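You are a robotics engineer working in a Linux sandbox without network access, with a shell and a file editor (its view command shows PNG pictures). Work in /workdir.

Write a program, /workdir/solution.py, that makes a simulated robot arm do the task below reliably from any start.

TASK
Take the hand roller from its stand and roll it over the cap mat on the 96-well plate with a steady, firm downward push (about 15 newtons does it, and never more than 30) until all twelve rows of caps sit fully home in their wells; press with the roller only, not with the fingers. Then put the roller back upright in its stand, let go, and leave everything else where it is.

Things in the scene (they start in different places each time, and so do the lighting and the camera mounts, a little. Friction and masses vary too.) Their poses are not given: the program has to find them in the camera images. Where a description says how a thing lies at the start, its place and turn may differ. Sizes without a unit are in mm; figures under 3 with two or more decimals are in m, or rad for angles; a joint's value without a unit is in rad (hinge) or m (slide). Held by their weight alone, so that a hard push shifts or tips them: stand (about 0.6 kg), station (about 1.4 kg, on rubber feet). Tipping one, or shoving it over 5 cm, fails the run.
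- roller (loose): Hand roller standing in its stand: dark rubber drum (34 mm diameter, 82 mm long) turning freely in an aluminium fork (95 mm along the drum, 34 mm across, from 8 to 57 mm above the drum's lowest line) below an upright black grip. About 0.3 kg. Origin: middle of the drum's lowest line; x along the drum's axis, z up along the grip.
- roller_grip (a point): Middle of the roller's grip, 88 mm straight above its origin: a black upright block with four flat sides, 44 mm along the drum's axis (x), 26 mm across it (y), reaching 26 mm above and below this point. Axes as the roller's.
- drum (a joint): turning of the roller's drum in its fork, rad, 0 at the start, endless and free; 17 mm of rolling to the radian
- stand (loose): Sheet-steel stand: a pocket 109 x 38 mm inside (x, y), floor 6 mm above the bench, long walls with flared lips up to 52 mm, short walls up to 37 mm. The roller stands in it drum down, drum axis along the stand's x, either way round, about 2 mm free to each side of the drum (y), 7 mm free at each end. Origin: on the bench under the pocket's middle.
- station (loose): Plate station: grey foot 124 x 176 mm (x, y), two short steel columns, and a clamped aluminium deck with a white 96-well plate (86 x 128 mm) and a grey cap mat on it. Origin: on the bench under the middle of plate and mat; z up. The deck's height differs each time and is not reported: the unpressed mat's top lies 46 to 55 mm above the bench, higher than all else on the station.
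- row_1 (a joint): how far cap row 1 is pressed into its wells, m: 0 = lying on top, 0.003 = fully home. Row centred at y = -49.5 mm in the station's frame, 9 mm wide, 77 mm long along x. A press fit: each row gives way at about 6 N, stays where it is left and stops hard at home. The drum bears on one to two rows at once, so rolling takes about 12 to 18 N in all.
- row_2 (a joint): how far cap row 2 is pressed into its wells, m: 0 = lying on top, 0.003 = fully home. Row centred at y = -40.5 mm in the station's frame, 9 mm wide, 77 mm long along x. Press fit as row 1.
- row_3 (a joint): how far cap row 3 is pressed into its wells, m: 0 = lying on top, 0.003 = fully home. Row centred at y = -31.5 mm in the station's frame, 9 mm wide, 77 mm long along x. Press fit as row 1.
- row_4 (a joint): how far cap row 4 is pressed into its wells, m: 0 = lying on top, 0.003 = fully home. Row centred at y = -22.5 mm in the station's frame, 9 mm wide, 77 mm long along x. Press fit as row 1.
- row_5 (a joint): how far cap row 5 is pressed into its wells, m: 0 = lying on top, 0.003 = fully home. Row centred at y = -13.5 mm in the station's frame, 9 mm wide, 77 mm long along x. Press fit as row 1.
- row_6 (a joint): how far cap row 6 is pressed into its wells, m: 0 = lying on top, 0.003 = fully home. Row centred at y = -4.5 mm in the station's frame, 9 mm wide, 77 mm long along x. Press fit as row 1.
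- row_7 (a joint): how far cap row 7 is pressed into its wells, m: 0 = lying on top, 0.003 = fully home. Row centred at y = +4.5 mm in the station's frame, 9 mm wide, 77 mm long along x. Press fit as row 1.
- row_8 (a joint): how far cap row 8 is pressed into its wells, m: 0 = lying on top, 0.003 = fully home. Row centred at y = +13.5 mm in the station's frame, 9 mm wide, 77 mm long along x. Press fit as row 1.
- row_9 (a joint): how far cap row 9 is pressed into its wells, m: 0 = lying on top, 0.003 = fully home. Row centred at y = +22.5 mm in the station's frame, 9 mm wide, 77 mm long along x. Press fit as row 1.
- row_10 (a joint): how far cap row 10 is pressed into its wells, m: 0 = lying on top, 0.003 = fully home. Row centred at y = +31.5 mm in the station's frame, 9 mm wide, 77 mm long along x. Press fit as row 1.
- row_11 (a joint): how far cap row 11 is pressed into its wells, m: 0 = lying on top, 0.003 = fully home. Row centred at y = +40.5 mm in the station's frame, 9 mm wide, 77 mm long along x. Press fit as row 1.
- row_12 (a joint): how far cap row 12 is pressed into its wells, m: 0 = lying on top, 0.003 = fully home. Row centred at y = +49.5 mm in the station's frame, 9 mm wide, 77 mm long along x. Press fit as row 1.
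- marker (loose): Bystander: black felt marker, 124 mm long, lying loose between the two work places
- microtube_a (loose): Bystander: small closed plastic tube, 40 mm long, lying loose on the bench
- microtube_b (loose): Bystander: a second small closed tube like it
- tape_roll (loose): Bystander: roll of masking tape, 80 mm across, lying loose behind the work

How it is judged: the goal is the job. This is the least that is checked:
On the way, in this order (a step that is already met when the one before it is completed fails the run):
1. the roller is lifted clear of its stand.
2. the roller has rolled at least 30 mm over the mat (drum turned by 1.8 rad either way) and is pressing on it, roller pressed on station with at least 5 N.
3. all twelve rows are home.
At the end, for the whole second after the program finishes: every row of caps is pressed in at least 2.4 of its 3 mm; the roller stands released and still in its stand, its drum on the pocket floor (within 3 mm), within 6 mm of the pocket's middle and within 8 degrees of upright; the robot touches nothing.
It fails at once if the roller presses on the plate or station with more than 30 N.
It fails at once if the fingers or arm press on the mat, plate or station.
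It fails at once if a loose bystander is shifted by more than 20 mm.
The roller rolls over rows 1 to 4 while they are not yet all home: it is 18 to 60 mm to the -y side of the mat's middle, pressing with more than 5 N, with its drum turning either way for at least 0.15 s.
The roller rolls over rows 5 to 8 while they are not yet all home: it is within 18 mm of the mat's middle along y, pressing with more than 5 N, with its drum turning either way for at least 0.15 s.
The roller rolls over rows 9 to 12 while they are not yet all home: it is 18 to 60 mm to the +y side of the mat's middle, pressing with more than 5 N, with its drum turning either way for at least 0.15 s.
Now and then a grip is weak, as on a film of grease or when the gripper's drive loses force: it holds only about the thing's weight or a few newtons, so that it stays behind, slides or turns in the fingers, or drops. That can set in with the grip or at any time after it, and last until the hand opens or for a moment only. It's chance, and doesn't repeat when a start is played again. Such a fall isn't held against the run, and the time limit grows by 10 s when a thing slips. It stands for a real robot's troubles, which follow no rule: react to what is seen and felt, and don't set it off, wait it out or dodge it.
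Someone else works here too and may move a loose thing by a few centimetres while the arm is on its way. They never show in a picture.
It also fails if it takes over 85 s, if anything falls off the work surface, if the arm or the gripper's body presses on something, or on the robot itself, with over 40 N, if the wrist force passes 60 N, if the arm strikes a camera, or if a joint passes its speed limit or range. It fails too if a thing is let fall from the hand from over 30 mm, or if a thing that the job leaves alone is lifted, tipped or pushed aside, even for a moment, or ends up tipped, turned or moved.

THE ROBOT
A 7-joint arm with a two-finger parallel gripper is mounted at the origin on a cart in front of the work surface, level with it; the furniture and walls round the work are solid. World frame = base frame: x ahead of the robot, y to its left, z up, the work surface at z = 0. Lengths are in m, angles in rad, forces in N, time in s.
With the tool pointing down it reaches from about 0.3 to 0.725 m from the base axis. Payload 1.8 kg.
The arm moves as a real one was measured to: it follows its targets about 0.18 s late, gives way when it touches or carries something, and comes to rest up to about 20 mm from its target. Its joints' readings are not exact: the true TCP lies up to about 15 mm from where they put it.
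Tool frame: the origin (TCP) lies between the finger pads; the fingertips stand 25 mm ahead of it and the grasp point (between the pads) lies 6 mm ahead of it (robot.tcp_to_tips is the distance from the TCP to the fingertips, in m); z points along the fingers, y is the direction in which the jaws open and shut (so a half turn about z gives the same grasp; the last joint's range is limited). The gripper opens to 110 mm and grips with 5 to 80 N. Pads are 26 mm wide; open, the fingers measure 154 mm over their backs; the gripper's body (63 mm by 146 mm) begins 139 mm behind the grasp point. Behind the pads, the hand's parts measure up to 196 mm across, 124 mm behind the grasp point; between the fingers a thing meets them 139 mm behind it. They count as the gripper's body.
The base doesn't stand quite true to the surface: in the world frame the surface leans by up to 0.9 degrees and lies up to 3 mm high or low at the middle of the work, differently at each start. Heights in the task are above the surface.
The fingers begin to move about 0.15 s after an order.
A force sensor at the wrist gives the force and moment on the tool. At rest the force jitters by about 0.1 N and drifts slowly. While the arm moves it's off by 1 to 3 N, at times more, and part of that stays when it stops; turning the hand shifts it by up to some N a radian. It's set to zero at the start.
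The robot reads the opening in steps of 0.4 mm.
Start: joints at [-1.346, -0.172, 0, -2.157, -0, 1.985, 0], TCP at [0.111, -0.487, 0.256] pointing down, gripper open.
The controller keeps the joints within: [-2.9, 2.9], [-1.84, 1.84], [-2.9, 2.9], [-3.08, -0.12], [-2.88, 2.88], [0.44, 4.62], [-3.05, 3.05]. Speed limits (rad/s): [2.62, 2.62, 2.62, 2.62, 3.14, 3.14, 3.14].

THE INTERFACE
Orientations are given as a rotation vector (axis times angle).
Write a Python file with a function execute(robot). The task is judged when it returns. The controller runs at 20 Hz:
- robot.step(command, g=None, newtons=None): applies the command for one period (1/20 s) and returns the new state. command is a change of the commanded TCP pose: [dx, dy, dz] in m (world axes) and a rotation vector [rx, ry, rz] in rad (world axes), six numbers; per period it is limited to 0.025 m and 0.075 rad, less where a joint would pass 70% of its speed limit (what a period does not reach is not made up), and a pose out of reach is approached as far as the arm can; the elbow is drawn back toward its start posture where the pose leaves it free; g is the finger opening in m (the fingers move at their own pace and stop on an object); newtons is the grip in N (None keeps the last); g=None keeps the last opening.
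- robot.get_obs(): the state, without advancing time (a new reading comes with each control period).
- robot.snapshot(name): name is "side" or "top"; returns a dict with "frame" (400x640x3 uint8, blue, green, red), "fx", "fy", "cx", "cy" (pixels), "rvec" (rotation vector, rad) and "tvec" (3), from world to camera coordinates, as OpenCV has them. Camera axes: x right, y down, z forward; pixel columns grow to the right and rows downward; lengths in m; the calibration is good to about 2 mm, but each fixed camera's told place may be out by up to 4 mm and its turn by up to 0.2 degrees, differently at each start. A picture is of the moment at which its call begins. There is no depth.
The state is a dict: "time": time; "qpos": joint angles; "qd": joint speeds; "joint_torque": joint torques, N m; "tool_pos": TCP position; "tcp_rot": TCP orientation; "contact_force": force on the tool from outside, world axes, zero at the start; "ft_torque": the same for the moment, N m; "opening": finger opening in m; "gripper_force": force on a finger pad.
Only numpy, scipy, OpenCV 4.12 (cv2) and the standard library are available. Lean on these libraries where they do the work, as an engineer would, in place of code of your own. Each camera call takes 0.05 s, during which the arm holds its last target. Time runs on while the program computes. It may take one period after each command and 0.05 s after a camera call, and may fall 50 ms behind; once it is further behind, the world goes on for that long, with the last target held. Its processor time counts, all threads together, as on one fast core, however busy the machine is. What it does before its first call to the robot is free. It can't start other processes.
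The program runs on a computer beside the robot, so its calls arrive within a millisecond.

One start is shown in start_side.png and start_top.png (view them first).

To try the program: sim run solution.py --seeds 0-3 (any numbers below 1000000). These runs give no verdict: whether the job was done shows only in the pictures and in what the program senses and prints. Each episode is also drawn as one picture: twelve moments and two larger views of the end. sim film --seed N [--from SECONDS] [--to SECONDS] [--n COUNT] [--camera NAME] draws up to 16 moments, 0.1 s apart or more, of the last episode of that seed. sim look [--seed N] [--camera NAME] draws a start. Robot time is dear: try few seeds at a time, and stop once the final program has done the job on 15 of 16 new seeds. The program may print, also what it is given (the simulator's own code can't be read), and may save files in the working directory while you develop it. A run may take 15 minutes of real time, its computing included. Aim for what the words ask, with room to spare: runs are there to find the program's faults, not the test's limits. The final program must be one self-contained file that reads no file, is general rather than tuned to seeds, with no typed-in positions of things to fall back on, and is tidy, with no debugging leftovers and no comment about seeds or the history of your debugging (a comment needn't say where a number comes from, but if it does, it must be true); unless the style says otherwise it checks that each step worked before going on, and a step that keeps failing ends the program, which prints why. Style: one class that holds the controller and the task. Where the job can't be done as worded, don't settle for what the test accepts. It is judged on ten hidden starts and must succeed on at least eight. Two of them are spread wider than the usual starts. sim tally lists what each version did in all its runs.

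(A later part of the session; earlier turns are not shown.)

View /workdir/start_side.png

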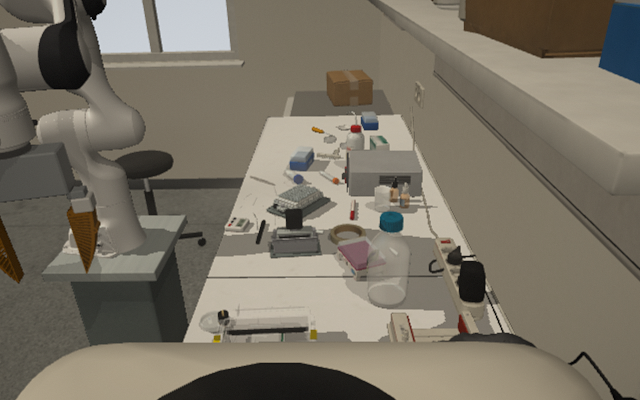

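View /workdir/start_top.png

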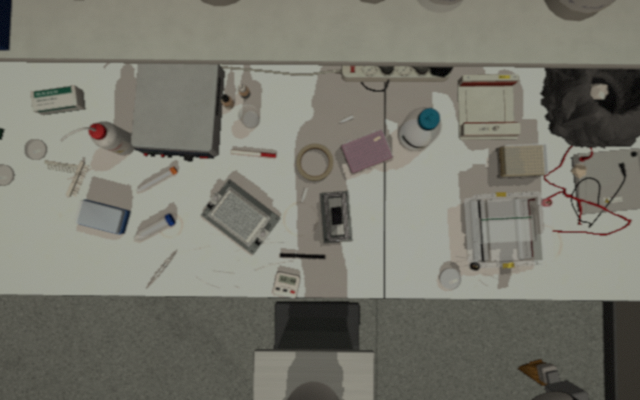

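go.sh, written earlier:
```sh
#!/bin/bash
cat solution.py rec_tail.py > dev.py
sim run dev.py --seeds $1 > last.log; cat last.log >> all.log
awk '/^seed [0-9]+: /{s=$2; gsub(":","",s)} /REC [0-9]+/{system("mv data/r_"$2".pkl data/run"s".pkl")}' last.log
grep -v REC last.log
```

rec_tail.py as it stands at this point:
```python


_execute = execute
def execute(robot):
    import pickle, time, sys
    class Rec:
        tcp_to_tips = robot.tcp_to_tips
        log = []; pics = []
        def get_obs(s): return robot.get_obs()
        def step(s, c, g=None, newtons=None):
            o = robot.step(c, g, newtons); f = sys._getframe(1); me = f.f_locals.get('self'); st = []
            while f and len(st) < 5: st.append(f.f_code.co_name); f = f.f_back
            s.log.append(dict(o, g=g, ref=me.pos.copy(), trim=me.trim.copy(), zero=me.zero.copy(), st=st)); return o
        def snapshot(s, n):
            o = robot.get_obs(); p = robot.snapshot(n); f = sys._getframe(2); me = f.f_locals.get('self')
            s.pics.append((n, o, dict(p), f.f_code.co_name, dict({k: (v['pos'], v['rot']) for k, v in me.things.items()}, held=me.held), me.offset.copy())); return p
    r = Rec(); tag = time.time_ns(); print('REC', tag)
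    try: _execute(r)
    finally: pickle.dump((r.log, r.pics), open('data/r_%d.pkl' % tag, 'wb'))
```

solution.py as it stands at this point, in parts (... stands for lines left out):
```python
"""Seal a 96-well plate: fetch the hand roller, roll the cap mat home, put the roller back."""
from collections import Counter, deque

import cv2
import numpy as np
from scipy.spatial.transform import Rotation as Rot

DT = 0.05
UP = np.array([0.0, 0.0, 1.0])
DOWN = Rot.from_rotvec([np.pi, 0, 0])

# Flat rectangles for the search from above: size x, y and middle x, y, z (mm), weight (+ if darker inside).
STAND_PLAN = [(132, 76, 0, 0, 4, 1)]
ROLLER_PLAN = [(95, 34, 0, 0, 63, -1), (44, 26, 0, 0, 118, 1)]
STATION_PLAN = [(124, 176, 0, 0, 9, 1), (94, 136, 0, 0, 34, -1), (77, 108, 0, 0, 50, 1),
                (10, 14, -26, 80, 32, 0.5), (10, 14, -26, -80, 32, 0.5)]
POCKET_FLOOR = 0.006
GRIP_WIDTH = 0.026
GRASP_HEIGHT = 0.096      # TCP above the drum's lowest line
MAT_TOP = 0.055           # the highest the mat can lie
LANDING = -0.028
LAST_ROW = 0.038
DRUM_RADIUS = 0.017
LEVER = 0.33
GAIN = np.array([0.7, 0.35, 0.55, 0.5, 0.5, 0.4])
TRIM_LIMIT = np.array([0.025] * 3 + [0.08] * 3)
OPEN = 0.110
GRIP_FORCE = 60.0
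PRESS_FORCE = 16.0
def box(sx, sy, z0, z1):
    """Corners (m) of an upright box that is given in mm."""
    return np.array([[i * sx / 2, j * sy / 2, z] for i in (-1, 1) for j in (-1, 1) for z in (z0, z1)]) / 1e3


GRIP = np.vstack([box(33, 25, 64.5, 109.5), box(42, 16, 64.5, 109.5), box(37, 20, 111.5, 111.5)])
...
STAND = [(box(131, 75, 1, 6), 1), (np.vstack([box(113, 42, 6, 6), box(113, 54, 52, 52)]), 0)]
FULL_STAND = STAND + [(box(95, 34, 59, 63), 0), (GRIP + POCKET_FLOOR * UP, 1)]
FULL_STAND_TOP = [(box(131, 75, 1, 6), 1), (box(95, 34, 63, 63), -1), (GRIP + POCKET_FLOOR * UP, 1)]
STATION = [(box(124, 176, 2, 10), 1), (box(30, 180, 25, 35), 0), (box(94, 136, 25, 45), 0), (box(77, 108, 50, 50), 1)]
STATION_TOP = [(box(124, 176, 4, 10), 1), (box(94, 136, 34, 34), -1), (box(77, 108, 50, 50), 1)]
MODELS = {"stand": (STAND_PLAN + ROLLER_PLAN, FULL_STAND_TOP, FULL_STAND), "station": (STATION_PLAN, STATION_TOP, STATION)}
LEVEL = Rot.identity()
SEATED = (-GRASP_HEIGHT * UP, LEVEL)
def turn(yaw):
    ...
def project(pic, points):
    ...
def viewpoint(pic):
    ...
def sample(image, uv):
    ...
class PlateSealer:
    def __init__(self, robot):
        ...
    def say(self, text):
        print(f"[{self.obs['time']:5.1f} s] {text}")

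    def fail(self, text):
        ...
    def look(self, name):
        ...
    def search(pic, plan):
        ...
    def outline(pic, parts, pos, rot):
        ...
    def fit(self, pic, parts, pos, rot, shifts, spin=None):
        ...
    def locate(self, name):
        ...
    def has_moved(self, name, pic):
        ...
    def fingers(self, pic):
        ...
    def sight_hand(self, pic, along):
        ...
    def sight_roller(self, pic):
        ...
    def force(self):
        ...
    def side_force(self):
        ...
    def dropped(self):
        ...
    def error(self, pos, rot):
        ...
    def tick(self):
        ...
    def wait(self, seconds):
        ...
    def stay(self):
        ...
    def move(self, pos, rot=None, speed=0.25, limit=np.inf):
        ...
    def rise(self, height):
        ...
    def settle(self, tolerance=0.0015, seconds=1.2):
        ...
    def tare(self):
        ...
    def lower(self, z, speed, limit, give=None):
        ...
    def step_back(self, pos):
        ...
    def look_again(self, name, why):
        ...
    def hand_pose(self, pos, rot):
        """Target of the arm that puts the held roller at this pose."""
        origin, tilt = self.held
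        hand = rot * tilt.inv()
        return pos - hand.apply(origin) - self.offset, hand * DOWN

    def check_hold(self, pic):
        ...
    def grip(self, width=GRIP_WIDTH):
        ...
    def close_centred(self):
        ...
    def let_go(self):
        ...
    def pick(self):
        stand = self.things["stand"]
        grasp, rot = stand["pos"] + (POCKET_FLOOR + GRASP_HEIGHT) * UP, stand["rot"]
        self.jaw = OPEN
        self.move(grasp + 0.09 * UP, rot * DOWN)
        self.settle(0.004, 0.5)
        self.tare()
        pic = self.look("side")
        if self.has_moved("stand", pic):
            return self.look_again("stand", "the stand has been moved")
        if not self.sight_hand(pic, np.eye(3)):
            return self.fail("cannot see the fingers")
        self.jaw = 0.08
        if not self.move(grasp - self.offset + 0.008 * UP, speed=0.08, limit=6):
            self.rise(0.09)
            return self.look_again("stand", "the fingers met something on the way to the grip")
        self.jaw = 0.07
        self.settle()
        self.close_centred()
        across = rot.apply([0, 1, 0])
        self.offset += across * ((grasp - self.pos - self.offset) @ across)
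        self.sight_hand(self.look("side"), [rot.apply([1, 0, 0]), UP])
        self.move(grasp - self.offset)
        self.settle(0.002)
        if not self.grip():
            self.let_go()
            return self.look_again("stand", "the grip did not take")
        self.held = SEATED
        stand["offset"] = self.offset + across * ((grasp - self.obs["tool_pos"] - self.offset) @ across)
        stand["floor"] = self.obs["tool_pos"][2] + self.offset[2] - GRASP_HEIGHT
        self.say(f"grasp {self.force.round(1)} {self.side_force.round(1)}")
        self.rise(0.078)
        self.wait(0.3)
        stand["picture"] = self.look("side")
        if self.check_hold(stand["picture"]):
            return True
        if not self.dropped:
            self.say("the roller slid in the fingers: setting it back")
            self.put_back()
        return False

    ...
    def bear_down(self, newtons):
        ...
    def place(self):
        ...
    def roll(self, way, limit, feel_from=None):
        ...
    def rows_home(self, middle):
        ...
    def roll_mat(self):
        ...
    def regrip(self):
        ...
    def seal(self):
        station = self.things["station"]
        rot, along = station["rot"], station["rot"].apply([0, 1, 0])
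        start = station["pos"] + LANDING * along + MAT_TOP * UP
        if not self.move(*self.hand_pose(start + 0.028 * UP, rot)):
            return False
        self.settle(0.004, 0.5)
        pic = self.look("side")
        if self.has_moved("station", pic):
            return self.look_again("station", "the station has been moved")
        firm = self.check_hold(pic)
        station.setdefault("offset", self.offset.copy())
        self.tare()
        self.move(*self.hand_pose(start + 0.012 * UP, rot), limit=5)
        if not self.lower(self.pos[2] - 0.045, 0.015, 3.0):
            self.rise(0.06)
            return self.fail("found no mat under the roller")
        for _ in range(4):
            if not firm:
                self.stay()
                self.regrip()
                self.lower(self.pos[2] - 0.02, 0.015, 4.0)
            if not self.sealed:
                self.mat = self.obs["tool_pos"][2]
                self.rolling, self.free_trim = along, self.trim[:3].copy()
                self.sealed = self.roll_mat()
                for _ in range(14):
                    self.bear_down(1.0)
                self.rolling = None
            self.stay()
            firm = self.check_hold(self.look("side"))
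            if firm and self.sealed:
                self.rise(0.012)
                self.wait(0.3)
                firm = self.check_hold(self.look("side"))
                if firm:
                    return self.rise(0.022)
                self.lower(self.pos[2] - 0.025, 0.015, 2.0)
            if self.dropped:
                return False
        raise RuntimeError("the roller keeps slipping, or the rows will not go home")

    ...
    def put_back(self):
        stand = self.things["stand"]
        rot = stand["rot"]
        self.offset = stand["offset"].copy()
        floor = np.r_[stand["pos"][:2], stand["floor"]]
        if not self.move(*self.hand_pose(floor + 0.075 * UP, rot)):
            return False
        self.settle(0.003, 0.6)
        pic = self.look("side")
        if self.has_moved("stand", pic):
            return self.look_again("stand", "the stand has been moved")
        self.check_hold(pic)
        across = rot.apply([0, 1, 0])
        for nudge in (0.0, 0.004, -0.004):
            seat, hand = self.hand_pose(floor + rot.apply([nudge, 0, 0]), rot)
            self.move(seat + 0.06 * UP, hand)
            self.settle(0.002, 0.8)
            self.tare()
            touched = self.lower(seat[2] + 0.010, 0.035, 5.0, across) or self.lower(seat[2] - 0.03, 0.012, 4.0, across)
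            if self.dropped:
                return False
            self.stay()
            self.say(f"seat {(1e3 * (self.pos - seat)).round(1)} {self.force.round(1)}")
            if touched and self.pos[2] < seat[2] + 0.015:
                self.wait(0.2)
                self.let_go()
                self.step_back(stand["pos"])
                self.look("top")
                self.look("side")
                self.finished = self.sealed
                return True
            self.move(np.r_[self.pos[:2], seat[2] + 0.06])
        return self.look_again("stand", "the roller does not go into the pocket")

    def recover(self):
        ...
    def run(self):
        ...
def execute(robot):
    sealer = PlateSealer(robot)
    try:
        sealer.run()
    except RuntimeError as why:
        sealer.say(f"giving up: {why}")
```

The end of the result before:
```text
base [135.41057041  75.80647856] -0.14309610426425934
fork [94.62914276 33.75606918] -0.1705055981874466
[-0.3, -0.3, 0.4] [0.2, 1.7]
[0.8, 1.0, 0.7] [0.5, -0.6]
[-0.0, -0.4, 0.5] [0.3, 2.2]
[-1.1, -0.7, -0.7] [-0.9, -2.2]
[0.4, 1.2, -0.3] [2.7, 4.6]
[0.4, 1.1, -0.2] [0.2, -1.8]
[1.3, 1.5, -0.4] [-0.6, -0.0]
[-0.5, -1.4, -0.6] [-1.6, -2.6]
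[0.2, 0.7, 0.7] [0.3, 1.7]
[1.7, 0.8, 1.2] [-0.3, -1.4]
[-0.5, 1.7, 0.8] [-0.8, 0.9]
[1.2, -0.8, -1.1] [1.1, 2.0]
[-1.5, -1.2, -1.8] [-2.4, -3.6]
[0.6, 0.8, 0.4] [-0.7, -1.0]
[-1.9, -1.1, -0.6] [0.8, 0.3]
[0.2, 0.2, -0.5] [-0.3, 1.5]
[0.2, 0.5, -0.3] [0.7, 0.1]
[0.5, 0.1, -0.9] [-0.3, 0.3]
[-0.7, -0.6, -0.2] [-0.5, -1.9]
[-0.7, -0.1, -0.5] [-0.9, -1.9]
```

```bash
cd /workdir; cp solution.py v3.py; cat > solution.py <<'E'
"""Seal a 96-well plate: fetch the hand roller, roll the cap mat home, put the roller back.

The top camera finds the things. The side camera sees the fingers and the roller against them, which
takes out the error of the arm's readings. What neither camera resolves is done by feel: centring
on the grip, the mat's height and its two ends, and the way into the pocket.
"""
from collections import Counter, deque

import cv2
import numpy as np
from scipy.spatial.transform import Rotation as Rot

DT = 0.05
X, Y, UP = np.eye(3)
LEVEL = Rot.identity()
DOWN = Rot.from_rotvec(np.pi * X)     # from the hand's frame (z up the hand) to the tool frame

POCKET_FLOOR = 0.006
DRUM_RADIUS = 0.017
GRIP_LENGTH, GRIP_WIDTH = 0.044, 0.026
GRASP_HEIGHT = 0.096                  # TCP above the drum's lowest line
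SEATED = (-GRASP_HEIGHT * UP, LEVEL)  # the roller's pose in the hand's frame when gripped as meant
MAT_TOP = 0.055                       # the highest that the mat can lie
END_ROW = 0.038                       # from the mat's middle to where the drum first meets an end row
ROW_GAP = 0.0112                      # no new row within this distance: the last one was an end row
GRIP_FORCE = 60.0
PRESS_FORCE = 16.0
LEVER = 0.33                          # from the moment sensor to where things touch the tool
GAIN = np.array([0.7, 0.35, 0.55, 0.5, 0.5, 0.4])
TRIM_LIMIT = np.array([0.025] * 3 + [0.08] * 3)
TRIES = 4


def box(sx, sy, z0, z1):
    """Corners (m) of an upright box that is given in mm."""
    return np.array([[i * sx / 2, j * sy / 2, z] for i in (-1, 1) for j in (-1, 1) for z in (z0, z1)]) / 1e3


def turn(yaw):
    return Rot.from_rotvec(yaw * UP)


def project(pic, points):
    q = np.asarray(points) @ cv2.Rodrigues(pic["rvec"])[0].T + pic["tvec"]
    return q[..., :2] / q[..., 2:] * [pic["fx"], pic["fy"]] + [pic["cx"], pic["cy"]]


def viewpoint(pic):
    return -cv2.Rodrigues(pic["rvec"])[0].T @ pic["tvec"]


def sample(image, uv):
    return cv2.remap(image, uv.astype(np.float32), None, cv2.INTER_LINEAR, borderMode=cv2.BORDER_REPLICATE)


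# Plans, for the search from above. Level rectangles: size x, y, middle x, y, z (mm), weight (+ if dark inside).
STAND_PLAN = [(135, 76, 0, 0, 4, 1)]
ROLLER_PLAN = [(95, 34, 0, 0, 63, -1), (44, 26, 0, 0, 118, 1)]
STATION_PLAN = [(124, 176, 0, 0, 9, 1), (94, 136, 0, 0, 34, -1), (77, 108, 0, 0, 50, 1),
                (10, 14, -26, 80, 32, 0.5), (10, 14, -26, -80, 32, 0.5)]

# Shapes, for the fine fit. Convex parts, each hiding those before it: corners, and whether the part
# is darker (+1) or brighter (-1) than what is round it, or only hides (0).
GRIP = np.vstack([box(33, 25, 64.5, 109.5), box(42, 16, 64.5, 109.5), box(37, 20, 111.5, 111.5)])
STAND = [(box(135, 76, 1, 6), 1)]
STAND_WALLS = [(np.vstack([box(113, 42, 6, 6), box(113, 54, 52, 52), box(95, 34, 63, 63)]), 0)]
STANDING_ROLLER = [(box(95, 34, 63, 63), -1), (GRIP + POCKET_FLOOR * UP, 1)]
STATION = [(box(124, 176, 4, 10), 1), (box(94, 136, 34, 34), -1), (box(77, 108, 50, 50), 1)]


class PlateSealer:
    """The arm's controller and the task. A step returns whether it worked; run() picks the next one."""

    def __init__(self, robot):
        self.robot = robot
        self.obs = robot.get_obs()
        self.pos = self.obs["tool_pos"].copy()           # target, in terms of the arm's readings
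        self.rot = Rot.from_rotvec(self.obs["tcp_rot"])
        self.sent = (self.pos.copy(), self.rot)          # pose last commanded
        self.past = deque([self.sent] * 5, maxlen=5)     # targets over the arm's lag
        self.trim = np.zeros(6)                          # integral part of the pose loop
        self.rolling = None                              # on the mat, the only axis under position control
        self.jaw = 0.110
        self.zero = np.zeros(6)                          # force and moment with nothing touching
        self.offset = np.zeros(3)                        # TCP as the side camera sees it, less its reading
        self.bias = np.zeros(3)                          # side camera's view of a place, less the top's
        self.stand, self.station = {}, {}
        self.held = None                                 # the roller's pose in the hand's frame
        self.grasp = None                                # "upright", or "aslant" after a fall
        self.in_stand = True
        self.to_roll = True
        self.trouble = None
        self.finished = False

    def say(self, text):
        print(f"[{self.obs['time']:5.1f} s] {text}")

    def fail(self, text):
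        self.say(text)
        return False

    # ------------------------------------------------------------------ vision

    def look(self, name):
        pic = self.robot.snapshot(name)
        pic["log"] = np.log(pic["frame"].mean(2, dtype=np.float32) + 40)
        return pic

    @staticmethod
    def search(pic, plan, middle=(0.53, 0.0), reach=(0.24, 0.45)):
        """Place and yaw at which a plan's edges best match the top picture, and a score up to 1."""
        cell, pad = 0.003, 40
        xs, ys = (np.arange(m - r - pad * cell, m + r + pad * cell, cell) for m, r in zip(middle, reach))
        x, y = np.meshgrid(xs, ys, indexing="ij")
        rows, cols = len(xs) - 2 * pad, len(ys) - 2 * pad
        slopes = []
        for *_, height, weight in plan:
            flat = sample(pic["log"], project(pic, np.dstack([x, y, np.full_like(x, height / 1e3)])))
            slope = np.array(np.gradient(cv2.GaussianBlur(flat, (0, 0), 0.7)))
            slopes.append(weight * slope / (np.hypot(*slope) + 0.015))
        found = []
        for yaw in np.radians(np.arange(-180, 180, 5)):
            axes = turn(yaw).as_matrix().T[:2, :2].astype(np.float32)
            score = np.zeros((rows, cols), np.float32)
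            for rect, slope in zip(plan, slopes):
                for k in (0, 1):
                    across = slope[0] * axes[k, 0] + slope[1] * axes[k, 1]
                    for side, signed in ((1, across), (-1, -across)):
                        centre = rect[2:4] @ axes + side * axes[k] * rect[k] / 2
                        spots = centre + np.outer(np.linspace(-0.4, 0.4, 6), axes[1 - k] * rect[1 - k])
                        for i, j in np.rint(pad + spots / 1e3 / cell).astype(int):
                            score += signed[i:i + rows, j:j + cols]
            i, j = np.unravel_index(score.argmax(), score.shape)
            found.append((score[i, j], xs[i + pad], ys[j + pad], yaw))
        score, x, y, yaw = max(found)
        return np.array([x, y, 0.0]), yaw, score / 24 / sum(abs(rect[5]) for rect in plan)

    @staticmethod
    def outline(pic, parts, pos, rot):
        """Points on the parts' visible outlines, and the directions in which the picture brightens there."""
        seen = [project(pic, rot.apply(corners) + pos).astype(np.float32) for corners, _ in parts]
        points, normals = [], []
        for k, (corners, sign) in enumerate(parts):
            if not sign:
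                continue
            covers = [cv2.convexHull(uv) for uv in seen[k + 1:]]
            hull = cv2.convexHull(seen[k], returnPoints=False).ravel()
            for a, b in zip(hull, np.roll(hull, -1)):
                edge = seen[k][b] - seen[k][a]
                length = np.hypot(*edge)
                count = int(length / 1.5)
                for t in (np.arange(count) + 0.5) / max(count, 1):
                    uv = (seen[k][a] + t * edge).tolist()
                    if all(cv2.pointPolygonTest(cover, uv, True) < -0.7 for cover in covers):
                        points.append(corners[a] + t * (corners[b] - corners[a]))
                        normals.append(sign * np.array([edge[1], -edge[0]]) / length)
        return np.array(points), np.array(normals)

    def fit(self, pic, parts, pos, rot, shifts, spin=(0, 0, 0)):
        """Pose within +-shifts and +-spin at which a shape's outline best matches the picture, and its score."""
        points, normals = self.outline(pic, parts, pos, rot)
        if len(points) < 10:
            return pos, rot, 0.0
        shifts, spin = np.array(shifts), np.array(spin)
        counts = np.ceil(np.r_[np.linalg.norm(shifts, axis=1) / 0.003, np.linalg.norm(spin) / 0.06]).astype(int)
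        steps = [np.linspace(-1, 1, 2 * count + 1) for count in counts]
        for span, soft in ((1.0, 0.25), (0.8, 0.5), (0.6, 1.0), (0.6, 1.0), (1.0, 0.15)):
            places = pos + np.stack(np.meshgrid(*steps[:-1]), -1).reshape(-1, len(shifts)) @ shifts
            best = (-np.inf,)
            for step in steps[-1]:
                turned = Rot.from_rotvec(step * spin) * rot
                uv = project(pic, turned.apply(points) + places[:, None])
                rise = sample(pic["log"], uv + span * normals) - sample(pic["log"], uv - span * normals)
                score = (rise / (np.abs(rise) + soft)).mean(1)
                if score.max() > best[0]:
                    best = (score.max(), places[score.argmax()], turned)
            score, pos, rot = best
            steps = [np.linspace(-0.7, 0.7, 5) * (s[1] - s[0]) if len(s) > 1 else s for s in steps]
        return pos, rot, score

    def locate(self, thing, top):
        """Find the stand or the station in a top picture: near its last place, or else anywhere."""
        plan, shape = (STAND_PLAN, STAND) if thing is self.stand else (STATION_PLAN, STATION)
        if thing:
            pos, yaw, score = self.search(top, plan, thing["pos"][:2], (0.08, 0.08))
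        else:
            pos, yaw, score = self.search(top, plan + ROLLER_PLAN if thing is self.stand else plan)
        if score < 0.33:
            raise RuntimeError(f"cannot find the {'stand' if thing is self.stand else 'station'}")
        yaw = (yaw + np.pi / 2) % np.pi - np.pi / 2
        pos, rot, _ = self.fit(top, shape, pos, turn(yaw), [0.004 * X, 0.004 * Y], 0.06 * UP)
        thing.update(pos=pos + self.bias, rot=rot, shape=shape + STAND_WALLS * (thing is self.stand))

    def has_moved(self, thing, pic):
        """Whether a thing's edges have left the pixels they had in its last side picture."""
        if thing["picture"] is None:
            return False
        corners = np.vstack([corners for corners, _ in thing["shape"]])
        hull = cv2.convexHull(project(pic, thing["rot"].apply(corners) + thing["pos"]).astype(np.int32))
        mask = cv2.fillConvexPoly(np.zeros_like(pic["log"]), hull, 1)
        u, v, w, h = cv2.boundingRect(mask.astype(np.uint8))
        edges, reach = [], 24
        for image in (thing["picture"]["log"], pic["log"]):
            slope = np.dstack(np.gradient(cv2.GaussianBlur(image, (0, 0), 0.6)))
            edges.append(slope / (np.linalg.norm(slope, axis=2, keepdims=True) + 0.03))
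        before = (edges[0] * mask[..., None])[v:v + h, u:u + w]
        now = np.pad(edges[1], ((reach, reach), (reach, reach), (0, 0)))[v:v + h + 2 * reach, u:u + w + 2 * reach]
        spot = cv2.minMaxLoc(cv2.matchTemplate(now, before, cv2.TM_CCORR_NORMED))[3]
        return np.hypot(spot[0] - reach, spot[1] - reach) > 1

    def fingers(self, pic):
        """Corners of the lower part of each finger, the one further from the camera first."""
        tcp, rot = self.obs["tool_pos"] + self.offset, Rot.from_rotvec(self.obs["tcp_rot"])
        wedge = np.array([[x, self.obs["opening"] / 2 + y, z] for x in (-0.0125, 0.0125)
                          for y, z in ((0.0015, 0.025), (0.004, 0.025), (0.0025, -0.035), (0.0325, -0.035))])
        both = [tcp + rot.apply(wedge * [1, side, 1]) for side in (-1, 1)]
        return sorted(both, key=lambda corners: -np.linalg.norm(corners[0] - viewpoint(pic)))

    def sight_hand(self, pic, directions):
        """Correct the hand's offset, along the given directions, from the orange of the nearer finger."""
        tcp = self.obs["tool_pos"] + self.offset
        fine, half, reach = 4, 44, 12
        corner = project(pic, tcp).astype(int) - half
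        far, near = np.zeros((2, 2 * half * fine, 2 * half * fine), np.uint8)
        for mask, corners in zip((far, near), self.fingers(pic)):
            uv = (project(pic, corners) - corner + 0.5) * fine - 0.5
            cv2.fillConvexPoly(mask, cv2.convexHull((uv * 16).astype(np.int32)), 1, shift=4)
        rim = cv2.dilate(near, np.ones((6 * fine + 1,) * 2, np.uint8))
        rim[np.flipud(np.cumsum(np.flipud(near | far), 0)) > 0] = 0
        size = (2 * (half + reach),) * 2
        patch = cv2.getRectSubPix(pic["frame"], size, tuple(corner + half - 0.5), patchType=cv2.CV_32F) + 1
        blue, red = patch[..., 0], patch[..., 2]
        chroma = red - blue * np.median(red / blue)
        orange = chroma[chroma > 0.25 * red + 3]
        if orange.size < 50:
            return False
        colour = cv2.resize(np.clip(chroma / np.median(orange), 0, 1), None, fx=fine, fy=fine)
        _, score, _, spot = cv2.minMaxLoc(cv2.matchTemplate(2 * colour - 1, np.float32(near) - rim, cv2.TM_CCORR))
        if score < 0.4 * (near | rim).sum():
            return False
        directions = np.array(directions)
        pixels = (project(pic, tcp + 1e-3 * directions) - project(pic, tcp)).T / 1e-3
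        self.offset = self.offset + np.linalg.pinv(pixels) @ (np.array(spot) / fine - reach) @ directions
        return True

    def sight_roller(self, pic, pos, rot, shifts, spin, hiding=()):
        """Fit the roller's dark drum and grip near a pose; shifts and spin are in the world frame."""
        view = rot.inv().apply(viewpoint(pic) - pos)
        angles = np.arange(12) * np.pi / 6
        ring = DRUM_RADIUS * np.c_[0 * angles, np.cos(angles), 1 + np.sin(angles)]
        behind_fork = (DRUM_RADIUS - np.sign(view[1]) * ring[:, 1]) * min(abs(view[0] / view[1]), 1.5)
        end = np.copysign(1, view[0]) * X
        drum = np.vstack([ring - 0.041 * end, ring + np.outer(np.minimum(0.0425 - behind_fork, 0.041), end)])
        parts = sorted([(drum, 1), (box(95, 34, 53, 57), 0), (GRIP, 1)], key=lambda part: part[0].mean(0) @ view)
        parts += [(rot.inv().apply(corners - pos), 0) for corners in hiding]
        middle = 0.05 * UP
        parts = [(corners - middle, sign) for corners, sign in parts]
        pos, rot, score = self.fit(pic, parts, pos + rot.apply(middle), rot, shifts, spin)
        return pos - rot.apply(middle), rot, score

    def find_fallen(self, top, side):
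        """Pose of a roller that lies on its side or leans on something, its y axis upward."""
        found = []
        for lean in (0.0, 0.55, 0.95):
            c, s = np.cos(lean), np.sin(lean)
            plan = [(82, 34, 0, 0, 25, 1), (42, 47 * c + 25 * s, 0, -71 * c, 25 + 71 * s, 1)]
            pos, yaw, score = self.search(top, plan)
            found.append((score, lean, *pos[:2], yaw))
        score, lean, x, y, yaw = max(found)
        if score < 0.5:
            return None
        poses = []
        for slope in {lean, -lean}:
            rot = turn(yaw) * Rot.from_rotvec((np.pi / 2 - slope) * X)
            ray = viewpoint(top) - [x, y, 0.025]
            pos = [x, y, 0.025] + 0.02 * ray / ray[2] - rot.apply(DRUM_RADIUS * UP)
            for height, swing in ((0.036, 0.36), (0.006, 0.12)):
                shifts = [height * ray / ray[2], 0.004 * X]
                pos, rot, score = self.sight_roller(side, pos + self.bias, rot, shifts, rot.apply(swing * X))
                pos, rot, more = self.sight_roller(top, pos - self.bias, rot, [0.009 * X, 0.009 * Y], 0.12 * UP)
            poses.append((score + more, pos + self.bias, rot))
        return max(poses, key=lambda pose: pose[0])[1:]

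    # ------------------------------------------------------------------ the arm

    @property
    def hand(self):
        return Rot.from_rotvec(self.obs["tcp_rot"]) * DOWN

    @property
    def force(self):
        return self.obs["contact_force"] - self.zero[:3]

    @property
    def side_force(self):
        """Sideways force on the upright tool, taken from the moment, which is much the steadier signal."""
        return np.cross(UP, self.obs["ft_torque"] - self.zero[3:]) / LEVER

    @property
    def dropped(self):
        return self.held is not None and self.obs["opening"] < 0.017

    def error(self, pos, rot):
        return np.r_[pos - self.obs["tool_pos"], (rot * Rot.from_rotvec(self.obs["tcp_rot"]).inv()).as_rotvec()]

    def tick(self):
        """One control period: the target, plus PI feedback on where it stood one arm lag ago."""
        self.past.append((self.pos.copy(), self.rot))
        (first, first_rot), (last, last_rot) = self.past[0], self.past[-1]
        error = (2 * self.error(*self.past[0]) + self.error(*self.past[1])) / 3
        pace = np.linalg.norm(last - first) / 0.012 + (last_rot * first_rot.inv()).magnitude() / 0.06
        gain, rate = GAIN, 0.11 / (1 + pace ** 2)
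        if self.rolling is not None:
            error[:3] = self.rolling * (error[:3] @ self.rolling)
            gain, rate = GAIN * [0, 0, 0, 1, 1, 1], 0.07
        self.trim = np.clip(self.trim + rate * error, -TRIM_LIMIT, TRIM_LIMIT)
        boost = self.trim + np.clip(gain * error, -TRIM_LIMIT, TRIM_LIMIT)
        pos, rot = self.pos + boost[:3], Rot.from_rotvec(boost[3:]) * self.rot
        command = np.r_[pos - self.sent[0], (rot * self.sent[1].inv()).as_rotvec()]
        command /= max(1, np.linalg.norm(command[:3]) / 0.024, np.linalg.norm(command[3:]) / 0.07)
        self.obs = self.robot.step(command, self.jaw, GRIP_FORCE)
        self.sent = (self.sent[0] + command[:3], Rot.from_rotvec(command[3:]) * self.sent[1])

    def wait(self, seconds):
        for _ in range(round(seconds / DT)):
            self.tick()

    def stay(self, pos=None):
        """Call off the motion: the target becomes pos, or the place the hand has reached."""
        self.pos = (self.obs["tool_pos"] if pos is None else pos).copy()
        self.past.extend([(self.pos.copy(), self.rot)] * self.past.maxlen)

    def move(self, pos, rot=None, speed=0.25, limit=np.inf):
        """Smooth straight move. It stops short if the upward force passes the limit or the roller falls."""
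        start, start_rot = self.pos.copy(), self.rot
        spin = np.zeros(3) if rot is None else (rot * start_rot.inv()).as_rotvec()
        span = np.linalg.norm(pos - start)
        count = int(np.ceil(max(span / speed, np.linalg.norm(spin) / 0.7, 3 * np.sqrt(span), 0.2) / DT))
        for s in (1 - np.cos(np.linspace(0, np.pi, count + 1)[1:])) / 2:
            self.pos, self.rot = start + s * (pos - start), Rot.from_rotvec(s * spin) * start_rot
            self.tick()
            if self.force[2] > limit or self.dropped:
                self.stay()
                return False
        return True

    def rise(self, height, speed=0.25):
        return self.move(self.pos + height * UP, speed=speed)

    def settle(self, tolerance, seconds):
        for k in range(round(seconds / DT)):
            self.tick()
            error = self.error(self.pos, self.rot)
            if k >= 4 and np.linalg.norm(error[:3]) < tolerance and np.linalg.norm(error[3:]) < 7 * tolerance:
                break

    def tare(self):
        readings = []
        for _ in range(3):
            self.tick()
            readings.append(np.r_[self.obs["contact_force"], self.obs["ft_torque"]])
        self.zero = np.mean(readings, 0)

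    def lower(self, z, speed, limit, give=np.zeros(3)):
        """Go down toward z, giving way to forces along give. True if the upward force passed the limit."""
        while self.pos[2] > z and not self.dropped:
            push = self.force @ give
            self.pos += give * (push - np.clip(push, -0.8, 0.8)) * 0.0004 - speed * DT * UP
            self.tick()
            if self.force[2] > limit:
                self.stay()
                return True
        return False

    def step_back(self, pos, angle=0.65):
        """Swing the arm out of the top camera's view of a place."""
        bearing = np.arctan2(pos[1], pos[0])
        bearing -= np.copysign(angle, bearing)
        height = max(self.pos[2], 0.19) if self.held else 0.26
        self.move(np.array([0.4 * np.cos(bearing), 0.4 * np.sin(bearing), height]))
        self.wait(0.2)

    def look_again(self, thing, why):
        """A step could not go on with the thing where it was thought to be: find it afresh."""
        self.say(why)
        before = thing["pos"]
        self.step_back(before)
        if not self.dropped:
            self.locate(thing, self.look("top"))
            thing["picture"] = self.look("side") if np.linalg.norm(thing["pos"] - before) > 0.006 else None
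        return False

    # ------------------------------------------------------------------ the hand

    def hand_pose(self, pos, rot):
        """Target of the arm that puts the held roller at this pose."""
        origin, tilt = self.held
        hand = rot * tilt.inv()
        return pos - hand.apply(origin) - self.offset, hand * DOWN

    def check_hold(self, pic):
        """Measure how the roller sits in the hand. True if it is gripped firmly, as meant, and has not slid."""
        if self.dropped:
            return False
        hand, (origin, tilt) = self.hand, self.held
        rot = hand * tilt
        self.sight_hand(pic, [rot.apply(X), UP])
        tcp = self.obs["tool_pos"] + self.offset
        pos, seen, score = self.sight_roller(pic, tcp + hand.apply(origin), rot, rot.apply([0.018 * X, 0.036 * UP]),
                                             rot.apply(0.36 * Y), self.fingers(pic)[1:])
        if score < 0.3:
            return False
        play = 0.009 if self.held is SEATED else 0.004
        turned = (seen * rot.inv()).magnitude() > 0.07
        self.held = (hand.inv().apply(pos - tcp), hand.inv() * seen if turned else tilt)
        return (abs(self.held[0][2] - origin[2]) < play and np.linalg.norm(self.held[0] - SEATED[0]) < 0.012
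                and self.held[1] is LEVEL and self.obs["gripper_force"] > GRIP_FORCE / 2)

    def grip(self, width=GRIP_WIDTH):
        """Close on something of this width. True if it is there and held hard."""
        while self.jaw > width - 0.006:
            self.jaw -= 0.003
            self.tick()
        self.jaw = 0.005
        self.wait(0.3)
        return abs(self.obs["opening"] - width) < 0.006 and self.obs["gripper_force"] > GRIP_FORCE / 2

    def close_centred(self, width, pace):
        """Close to a width, moving the hand toward the grip's middle whenever one finger touches first."""
        across = self.rot.apply(Y)
        self.tare()
        for _ in range(100):
            push = self.side_force @ across
            if abs(push) > 0.3:
                self.pos += across * np.clip(push * 0.0008, -0.001, 0.001)
            elif self.obs["opening"] < width + 0.001:
                break
            else:
                self.jaw = max(self.jaw - pace * DT, width)
            self.tick()

    def let_go(self):
        self.held, self.jaw = None, self.obs["opening"] + 0.04
        self.wait(0.5)
        self.move(self.pos + 0.06 * UP + 0.04 * self.hand.apply(UP))

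    # ------------------------------------------------------------------ fetching the roller

    def pick(self):
        """Take the roller from its stand and lift it clear."""
        stand = self.stand
        floor, rot = stand["pos"] + POCKET_FLOOR * UP, stand["rot"]
        grasp, across = floor + GRASP_HEIGHT * UP, rot.apply(Y)
        self.jaw = 0.110
        self.move(grasp + 0.09 * UP, rot * DOWN)
        self.settle(0.004, 0.5)
        self.tare()
        pic = self.look("side")
        if self.has_moved(stand, pic):
            return self.look_again(stand, "the stand has been moved")
        if not self.sight_hand(pic, [X, Y, UP]):
            return self.fail("cannot see the fingers")
        self.jaw = 0.08
        if not self.move(grasp - self.offset + 0.006 * UP, speed=0.08, limit=6):
            self.rise(0.09)
            return self.look_again(stand, "the fingers met something on their way to the grip")
        self.jaw = 0.07
        self.settle(0.002, 0.8)
        self.close_centred(GRIP_WIDTH + 0.010, 0.035)
        self.offset += across * ((grasp - self.pos - self.offset) @ across)
        self.sight_hand(self.look("side"), [rot.apply(X), UP])
        self.move(grasp - self.offset)
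        self.settle(0.002, 0.6)
        self.close_centred(GRIP_WIDTH + 0.001, 0.012)
        self.in_stand = False
        if not self.grip():
            self.let_go()
            return self.fail("the grip did not take")
        self.held, self.grasp = SEATED, "upright"
        self.stay()
        self.trim[:2] *= 0.5
        taken_at, first = self.pos.copy(), "offset" not in stand
        self.offset += across * ((grasp - taken_at - self.offset) @ across)
        if first:
            stand.update(offset=self.offset.copy(), seat=np.zeros(3))
        if not self.rise(0.08, speed=0.06):
            return False
        self.wait(0.2)
        stand["picture"] = self.look("side")
        if not self.check_hold(stand["picture"]):
            self.grasp = "aslant"
            return self.fail("the roller slid in the fingers: it goes back to be gripped anew")
        if first:
            # The roller began in the pocket's middle: aiming for the same measured pose cancels the fits' errors.
            stand["seat"] = taken_at + self.offset + rot.apply(self.held[0]) - floor
        self.say("roller lifted")
        return True

    def pick_fallen(self, pos, rot):
        """Grip a fallen roller across its grip's narrow sides, the hand leaning so that it can stand it up."""
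        lean = np.clip(np.pi / 4 + np.arcsin(rot.apply(UP)[2]) / 2, 0.5, 1.3)
        back = rot.apply([0, np.cos(lean), np.sin(lean)])
        bearing = np.arctan2(pos[1], pos[0])
        hands = [Rot.from_matrix(np.c_[np.cross(jaws, back), jaws, back]) for jaws in (rot.apply(X), rot.apply(-X))]
        hand = min(hands, key=lambda option: (turn(-bearing) * option).magnitude())
        grasp = pos + rot.apply(0.085 * UP) + 0.024 * back
        self.jaw = 0.085
        self.move(grasp + 0.16 * UP, hand * DOWN)
        self.move(grasp - self.offset + 0.06 * UP)
        self.settle(0.003, 0.6)
        self.tare()
        self.sight_hand(self.look("side"), [X, Y, UP])
        self.move(grasp - self.offset + 0.02 * UP, limit=5)
        self.settle(0.002, 0.8)
        self.sight_hand(self.look("side"), [X, UP])
        self.move(grasp - self.offset, speed=0.02, limit=3)
        self.settle(0.002, 0.6)
        if not self.grip(GRIP_LENGTH):
            self.let_go()
            return self.fail("missed the fallen roller")
        self.stay()
        origin = hand.inv().apply(pos - self.pos - self.offset)
        self.held, self.grasp = (origin * [1, 0, 1], hand.inv() * rot), "aslant"
        return self.rise(0.20 - self.pos[2], speed=0.12)

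    def find_roller(self):
        """With the hand empty, see where the roller is: well in its stand, badly in it, or fallen."""
        if self.dropped:
            self.say("the roller has fallen")
            self.let_go()
        self.step_back(self.pos, 0.8)
        top, side, stand = self.look("top"), self.look("side"), self.stand
        pos, yaw, score = self.search(top, ROLLER_PLAN, stand["pos"][:2], (0.06, 0.06))
        if score > 0.45:
            self.locate(stand, top)
            pos, _, _ = self.fit(top, STANDING_ROLLER, pos, turn(yaw), [0.004 * X, 0.004 * Y], 0.06 * UP)
            along, across, _ = np.abs(stand["rot"].inv().apply(pos + self.bias - stand["pos"]))
            if along < 0.012 and across < 0.02:
                self.in_stand, stand["picture"] = True, side
                self.finished = not self.to_roll and along < 0.005 and across < 0.011
                self.say(f"roller in its stand, {along * 1e3:.0f} mm off along it and {across * 1e3:.0f} mm across")
                return self.finished or self.to_roll
        pose = self.find_fallen(top, side)
        return self.pick_fallen(*pose) if pose else self.fail("cannot see the roller")

    # ------------------------------------------------------------------ rolling

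    def bear_down(self, newtons):
        """One period of force control: this push downward, none along the drum's axis."""
        axis = np.cross(self.rolling, UP)
        self.pos[2] += np.clip((self.force[2] - newtons) * 0.0002, -0.0015, 0.004)
        self.pos += axis * np.clip((self.force @ axis) * 0.0001, -0.0005, 0.0005)
        self.tick()

    def roll(self, way, track, gap=None, goal=np.inf):
        """Roll along the mat (way: +1 or -1) to a goal, or until a gap without rows. False if the grip gave.

        Each row still standing meets the drum with a jump in the drag. The furthest jump either way is
        kept in station["ends"]. Places count from the mat's supposed middle, in the direction of travel.
        """
        station, along = self.station, way * self.rolling
        ends = station["ends"]
        start, on_row, extreme = None, False, 0.0
        for _ in range(300):
            at = (self.obs["tool_pos"] + station["offset"] - station["pos"]) @ along
            height, drag = self.obs["tool_pos"][2], -self.side_force @ along
            track.append((way * at, height))
            start = at if start is None else start
            if at < start + 0.003:
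                extreme = drag
            elif on_row and drag < extreme - 0.7:
                on_row, extreme = False, drag
            elif not on_row and drag > extreme + 0.9:
                on_row, extreme = True, drag
                ends[way] = max(ends[way], min(at, 2 * END_ROW + 0.004 - ends[-way]))
            else:
                extreme = max(extreme, drag) if on_row else min(extreme, drag)
            if self.obs["gripper_force"] < GRIP_FORCE / 2 or (height < station["touch"] - 0.0055 and abs(drag) < 5):
                return False
            if at > goal or (gap and at > ends[way] + gap and (drag < 2.2 or at > ends[way] + gap + 0.007)):
                break
            if at > max(start + 0.015, 0.03) and drag < -1.5 and height < track[-12:][0][1] - 0.0004:
                ends[way] = at - 0.022  # running off the mat's edge
                break
            if (self.pos - self.obs["tool_pos"]) @ along < 0.012:
                self.pos += along * (0.016 if gap and at > 0.015 else 0.026) * DT
            self.bear_down(np.clip(station["push"] - 3 * (drag - 7), 4, station["push"]))
        else:
            return False
        # The soft arm would run on, off the mat: take out its lead and lean it back.
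        self.stay(self.pos - along * ((self.pos - self.obs["tool_pos"]) @ along))
        self.trim[:3] -= along * ((self.trim[:3] - station["trim"]) @ along + 0.004)
        return True

    def rows_home(self, track):
        """Whether the drum has run over every row on one smooth level, that of the rows' hard stop."""
        places, heights = np.array(track).T
        ends = self.station["ends"]
        spots = (ends[1] - ends[-1]) / 2 + np.linspace(-0.045, 0.045, 31)
        lowest = np.where(np.abs(places - spots[:, None]) < 0.0025, heights, np.inf).min(1)
        return np.isfinite(lowest).all() and (lowest - np.polyval(np.polyfit(spots, lowest, 2), spots)).max() < 0.0003

    def roll_mat(self):
        """From the touch on the mat, press, roll to both ends and ease off. False if the grip gave."""
        station, track = self.station, []
        ends = station["ends"]
        station.update(touch=self.obs["tool_pos"][2], trim=self.trim[:3].copy())
        self.rolling = station["rot"].apply(Y)
        for _ in range(22):
            self.bear_down(station["push"])
        held = self.roll(1, track, ROW_GAP) and self.roll(-1, track, ROW_GAP)
        if held and ends[1] + ends[-1] < 2 * END_ROW - 0.005:
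            self.say("a row may have gone unfelt: rolling one row further each way")
            held = self.roll(1, track, ROW_GAP + 0.008) and self.roll(-1, track, ROW_GAP + 0.008)
        held = held and self.roll(1, track, goal=0.006 - ends[-1])
        for _ in range(14):
            self.bear_down(1.0)
        self.rolling = None
        self.stay()
        if held and self.rows_home(track):
            self.say("all twelve rows are home")
            self.to_roll = False
        elif held:
            self.say("some rows are not home yet")
            station["push"] = min(station["push"] + 2, 20)
        return held

    def regrip(self):
        """Loosen the fingers round the roller as it stands on the mat, and grip it anew."""
        self.say("the grip is weak: gripping anew")
        drum = self.obs["tool_pos"] + self.hand.apply(self.held[0])
        self.jaw = GRIP_WIDTH + 0.007
        self.wait(0.4)
        self.move(drum + GRASP_HEIGHT * UP, self.station["rot"] * DOWN)
        self.settle(0.002, 0.8)
        self.held = SEATED
        self.grip()

    def seal(self):
        """Carry the roller to the mat, roll it home, and lift off with a grip that holds."""
        station = self.station
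        rot = station["rot"]
        landing = station["pos"] + rot.apply([0, -0.018, MAT_TOP])
        if not self.move(*self.hand_pose(landing + 0.03 * UP, rot)):
            return False
        self.settle(0.004, 0.5)
        pic = self.look("side")
        if self.has_moved(station, pic):
            station.pop("ends", None)
            return self.look_again(station, "the station has been moved")
        firm = self.check_hold(pic)
        if "ends" not in station:
            station.update(ends={1: 0.018, -1: 0.018}, offset=self.offset.copy(), push=PRESS_FORCE)
        self.tare()
        self.move(*self.hand_pose(landing + 0.016 * UP, rot), limit=5)
        if not self.lower(self.pos[2] - 0.05, 0.018, 3.0):
            self.rise(0.065)
            return self.look_again(station, "felt no mat under the roller")
        for _ in range(TRIES + 1):
            if not firm:
                self.check_hold(self.look("side"))
                self.regrip()
                self.lower(self.pos[2] - 0.02, 0.015, 4.0)
            if self.dropped:
                return False
            held = self.roll_mat() if self.to_roll else True
            firm = self.check_hold(self.look("side")) and held
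            if firm and not self.to_roll:
                self.rise(0.012)
                self.wait(0.3)
                firm = self.check_hold(self.look("side"))
                if firm:
                    return self.rise(0.025)
                self.lower(self.pos[2] - 0.025, 0.015, 2.0)
        if self.to_roll:
            self.to_roll, self.trouble = False, "the rows could not be rolled home"
        self.rise(0.04)
        return False

    # ------------------------------------------------------------------ putting the roller back

    def wiggle_in(self, rot):
        """A corner of the fork rests on the pocket's rim: weave about under a light push until it drops in."""
        start, hand = self.obs["tool_pos"].copy(), self.rot
        for t in np.arange(0, 4.4, DT):
            x, y, yaw = np.sin(2 * np.pi * t / np.array([4.4, 1.5, 0.9])) * min(0.5 + t / 3, 1)
            self.pos, self.rot = start + rot.apply([0.006 * x, 0.005 * y, 0]), turn(0.06 * yaw) * hand
            self.pos[2] = self.obs["tool_pos"][2]
            self.trim[2] += np.clip((self.force[2] - 4.0) * 0.0002, -0.0005, 0.002)
            self.tick()
            if self.dropped or self.obs["tool_pos"][2] < start[2] - 0.003:
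                self.rot = Rot.from_rotvec(self.obs["tcp_rot"])
                self.stay(np.r_[start[:2] + rot.apply([0, 0.5 * (self.obs["tool_pos"] - start) @ rot.apply(Y), 0])[:2],
                                self.obs["tool_pos"][2]])
                return True
        return False

    def put_back(self):
        """Lower the roller into its pocket and let go."""
        stand = self.stand
        rot, floor = stand["rot"], stand["pos"] + POCKET_FLOOR * UP + stand["seat"]
        across = rot.apply(Y)
        self.offset = stand["offset"].copy()
        if self.held[1].magnitude() > 1:
            # A hand that must lean does so toward the bench's middle, which it reaches by way of upright.
            ways = (rot, rot * turn(np.pi))
            rot = min(ways, key=lambda way: (way * self.held[1].inv()).apply(UP)[1] * floor[1])
            jaws = (rot * self.held[1].inv()).apply(Y)
            now, then = (np.arctan2(-axis[0], axis[1]) for axis in (self.hand.apply(Y), jaws))
            self.move(np.r_[(self.pos[:2] + floor[:2]) / 2, 0.22], turn((now + then) / 2) * DOWN)
        if not self.move(*self.hand_pose(floor + 0.078 * UP, rot)):
            return False
        self.settle(0.003, 0.6)
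        pic = self.look("side")
        if self.has_moved(stand, pic):
            return self.look_again(stand, "the stand has been moved")
        self.check_hold(pic)
        seat, hand = self.hand_pose(floor, rot)
        self.move(seat + 0.06 * UP, hand)
        self.settle(0.002, 0.8)
        self.tare()
        for _ in range(3):
            touched = self.lower(seat[2] + 0.008, 0.028, 5.0, across) or self.lower(seat[2] - 0.03, 0.012, 4.0, across)
            if self.dropped:
                return False
            if touched and self.pos[2] < seat[2] + 0.018:
                self.wait(0.2)
                self.let_go()
                return True
            if not touched or not self.wiggle_in(stand["rot"]):
                break
        self.move(np.r_[self.pos[:2], seat[2] + 0.08], hand)
        return self.look_again(stand, "the roller does not go into the pocket")

    # ------------------------------------------------------------------ the task

    def survey(self):
        """Find stand and station, and by how much the two cameras disagree."""
        top, side = self.look("top"), self.look("side")
        self.locate(self.stand, top)
        pos, shape = self.stand["pos"], STAND + STAND_WALLS + STANDING_ROLLER[1:]
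        self.stand["pos"] = self.fit(side, shape, pos, self.stand["rot"], [0.018 * X, 0.018 * UP])[0]
        self.bias = self.stand["pos"] - pos
        self.locate(self.station, top)
        self.stand["picture"] = self.station["picture"] = side

    def run(self):
        self.survey()
        failures = Counter()
        while not self.finished:
            if self.held is None or self.dropped:
                step = self.pick if self.in_stand else self.find_roller
            else:
                step = self.seal if self.to_roll and self.grasp == "upright" else self.put_back
            failures[step] += not step()
            if failures[step] >= TRIES:
                raise RuntimeError(f"the step {step.__name__} keeps failing")
        if self.trouble:
            raise RuntimeError(self.trouble)
        self.say("done")


def execute(robot):
    sealer = PlateSealer(robot)
    try:
        sealer.run()
    except RuntimeError as why:
        sealer.say(f"giving up: {why}")
E
python3 - <<'E'
r=open('rec_tail.py').read()
r=r.replace("dict({k: (v['pos'], v['rot']) for k, v in me.things.items()}, held=me.held)","dict({k: (v['pos'], v['rot']) for k, v in (('stand',me.stand),('station',me.station)) if v}, held=me.held, bias=me.bias)")
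r+='''
def _wrap(name, fmt):
    f = getattr(PlateSealer, name)
    def g(self, *a, **k):
        r = f(self, *a, **k); self.say(f"  . {name}: {fmt(self, r, a)}"); return r
    g.__name__ = name
    setattr(PlateSealer, name, g)
mm = lambda v: (np.array(v) * 1e3).round(1)
_wrap('check_hold', lambda s, r, a: f"{r} {mm(s.held[0] - SEATED[0])} tilt {s.held[1].magnitude():.2f} off {mm(s.offset)} sc {s._sc:.2f}")
_wrap('roll', lambda s, r, a: f"{a[0]} {r} at {mm(a[1][-1][0])} ends {mm(list(s.station['ends'].values()))} depth {mm(s.station['touch'] - a[1][-1][1])}")
_wrap('wiggle_in', lambda s, r, a: r)
_wrap('locate', lambda s, r, a: f"{mm(a[0]['pos'])} {a[0]['rot'].as_rotvec()[2]:.3f}")
_wrap('find_fallen', lambda s, r, a: r and f"{mm(r[0])} x {r[1].apply(X).round(2)} z {r[1].apply(UP).round(2)}")
_sr = PlateSealer.sight_roller
def _sr2(self, *a):
    r = _sr(self, *a); self._sc = r[2]; return r
PlateSealer.sight_roller = _sr2
'''
open('rec_tail.py','w').write(r)
E
sed -i 's/cat solution.py rec_tail.py/cat solution.py rec_tail.py $2/; s/grep -v REC/grep -vE "REC|drawn|printed:"/' go.sh; ./go.sh 5-7
```

```text
seed 5: ran (39.02 s, 0.27 s of it while the program computed)
  peaks (forces smoothed over 0.04 s; joint_speed as a share of its limit): {'wrist_N': 15.51, 'joint_speed': 0.21}
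    [  0.0 s]   . locate: [ 459.5 -212.3    0. ] -0.406
    [  0.0 s]   . locate: [464.5 186.9  -3.5] -0.336
    [ 10.4 s]   . check_hold: True [ 6.2 -0.   6. ] tilt 0.00 off [-6.1  5.3  1.8] sc 0.81
    [ 10.4 s] roller lifted
    [ 12.8 s]   . check_hold: True [ 4.1 -0.   5.4] tilt 0.00 off [-10.1   6.7  -0.4] sc 0.86
    [ 18.8 s]   . roll: 1 True at 53.1 ends [41.4 18. ] depth 2.0
    [ 23.4 s]   . roll: -1 True at -46.1 ends [41.4 34.6] depth 3.6
    [ 24.0 s]   . roll: 1 True at -27.5 ends [41.4 34.6] depth 3.3
    [ 24.7 s] all twelve rows are home
    [ 24.7 s]   . check_hold: True [ 3.6 -0.   6.5] tilt 0.00 off [-10.2   6.7  -1.2] sc 0.85
    [ 25.4 s]   . check_hold: True [ 3.8 -0.   5.2] tilt 0.00 off [-10.9   6.9  -0.5] sc 0.85
    [ 28.4 s]   . check_hold: True [ 6.2 -0.   6.4] tilt 0.00 off [-6.1  5.3  1.8] sc 0.85
    [ 32.4 s]   . wiggle_in: True
    [ 37.6 s]   . locate: [ 460.1 -210.3   -3.5] -0.390
    [ 37.6 s] roller in its stand, 1 mm off along it and 3 mm across
    [ 37.6 s] done
seed 6: ran (38.6 s, 0.25 s of it while the program computed)
  peaks (forces smoothed over 0.04 s; joint_speed as a share of its limit): {'wrist_N': 17.22, 'joint_speed': 0.31}
    [  0.0 s]   . locate: [493.7 295.9   0. ] -0.154
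    [  0.0 s]   . locate: [ 450.3 -127.2    5.1] -0.286
    [ 10.6 s]   . check_hold: True [-0.   0.   3.1] tilt 0.00 off [-4.   0.4 -3.3] sc 0.87
    [ 10.6 s] roller lifted
    [ 13.1 s]   . check_hold: True [ 1.1 -0.   1.8] tilt 0.00 off [ 0.1 -0.9  2.8] sc 0.86
    [ 18.6 s]   . roll: 1 True at 42.1 ends [30.7 18. ] depth 2.5
    [ 23.2 s]   . roll: -1 True at -56.6 ends [30.7 44.9] depth 2.6
    [ 24.1 s]   . roll: 1 True at -38.2 ends [30.7 44.9] depth 2.5
    [ 24.8 s] all twelve rows are home
    [ 24.8 s]   . check_hold: True [1.  0.  1.2] tilt 0.00 off [ 0.2 -0.9  4.2] sc 0.84
    [ 25.5 s]   . check_hold: True [ 0.3 -0.   1.1] tilt 0.00 off [ 0.2 -0.9  4.2] sc 0.84
    [ 28.4 s]   . check_hold: True [-1.3  0.   3.4] tilt 0.00 off [-4.   0.4 -3.3] sc 0.88
    [ 31.8 s]   . wiggle_in: True
    [ 37.2 s]   . locate: [499.3 295.8   5.1] -0.153
    [ 37.2 s] roller in its stand, 3 mm off along it and 1 mm across
    [ 37.2 s] done
seed 7: ran (40.4 s, 0.25 s of it while the program computed)
  peaks (forces smoothed over 0.04 s; joint_speed as a share of its limit): {'wrist_N': 15.5, 'joint_speed': 0.36}
    [  0.0 s]   . locate: [ 480.9 -280.2    0. ] 0.287
    [  0.0 s]   . locate: [538.2 127.   -3.8] -0.333
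    [ 11.1 s]   . check_hold: True [-1.2  0.   8.1] tilt 0.00 off [-4.6  7.4 -2. ] sc 0.82
    [ 11.1 s] roller lifted
    [ 13.4 s]   . check_hold: True [-1.3  0.   7.5] tilt 0.00 off [-10.5   9.4  -4.6] sc 0.80
    [ 19.9 s]   . roll: 1 True at 55.6 ends [42.7 18. ] depth 1.7
    [ 24.4 s]   . roll: -1 True at -45.7 ends [42.7 33. ] depth 3.5
    [ 25.1 s]   . roll: 1 True at -26.4 ends [42.7 33. ] depth 3.1
    [ 25.8 s] all twelve rows are home
    [ 25.8 s]   . check_hold: True [-0.8  0.   7.9] tilt 0.00 off [-9.8  9.1 -5.2] sc 0.78
    [ 26.4 s]   . check_hold: True [-0.8  0.   7.8] tilt 0.00 off [-10.5   9.4  -5.4] sc 0.77
    [ 29.3 s]   . check_hold: True [-1.5  0.   8.4] tilt 0.00 off [-4.6  7.4 -2.1] sc 0.87
    [ 33.6 s]   . wiggle_in: True
    [ 39.0 s]   . locate: [ 474.8 -276.1   -3.8] 0.235
    [ 39.0 s] roller in its stand, 1 mm off along it and 3 mm across
    [ 39.0 s] done
3 run
```

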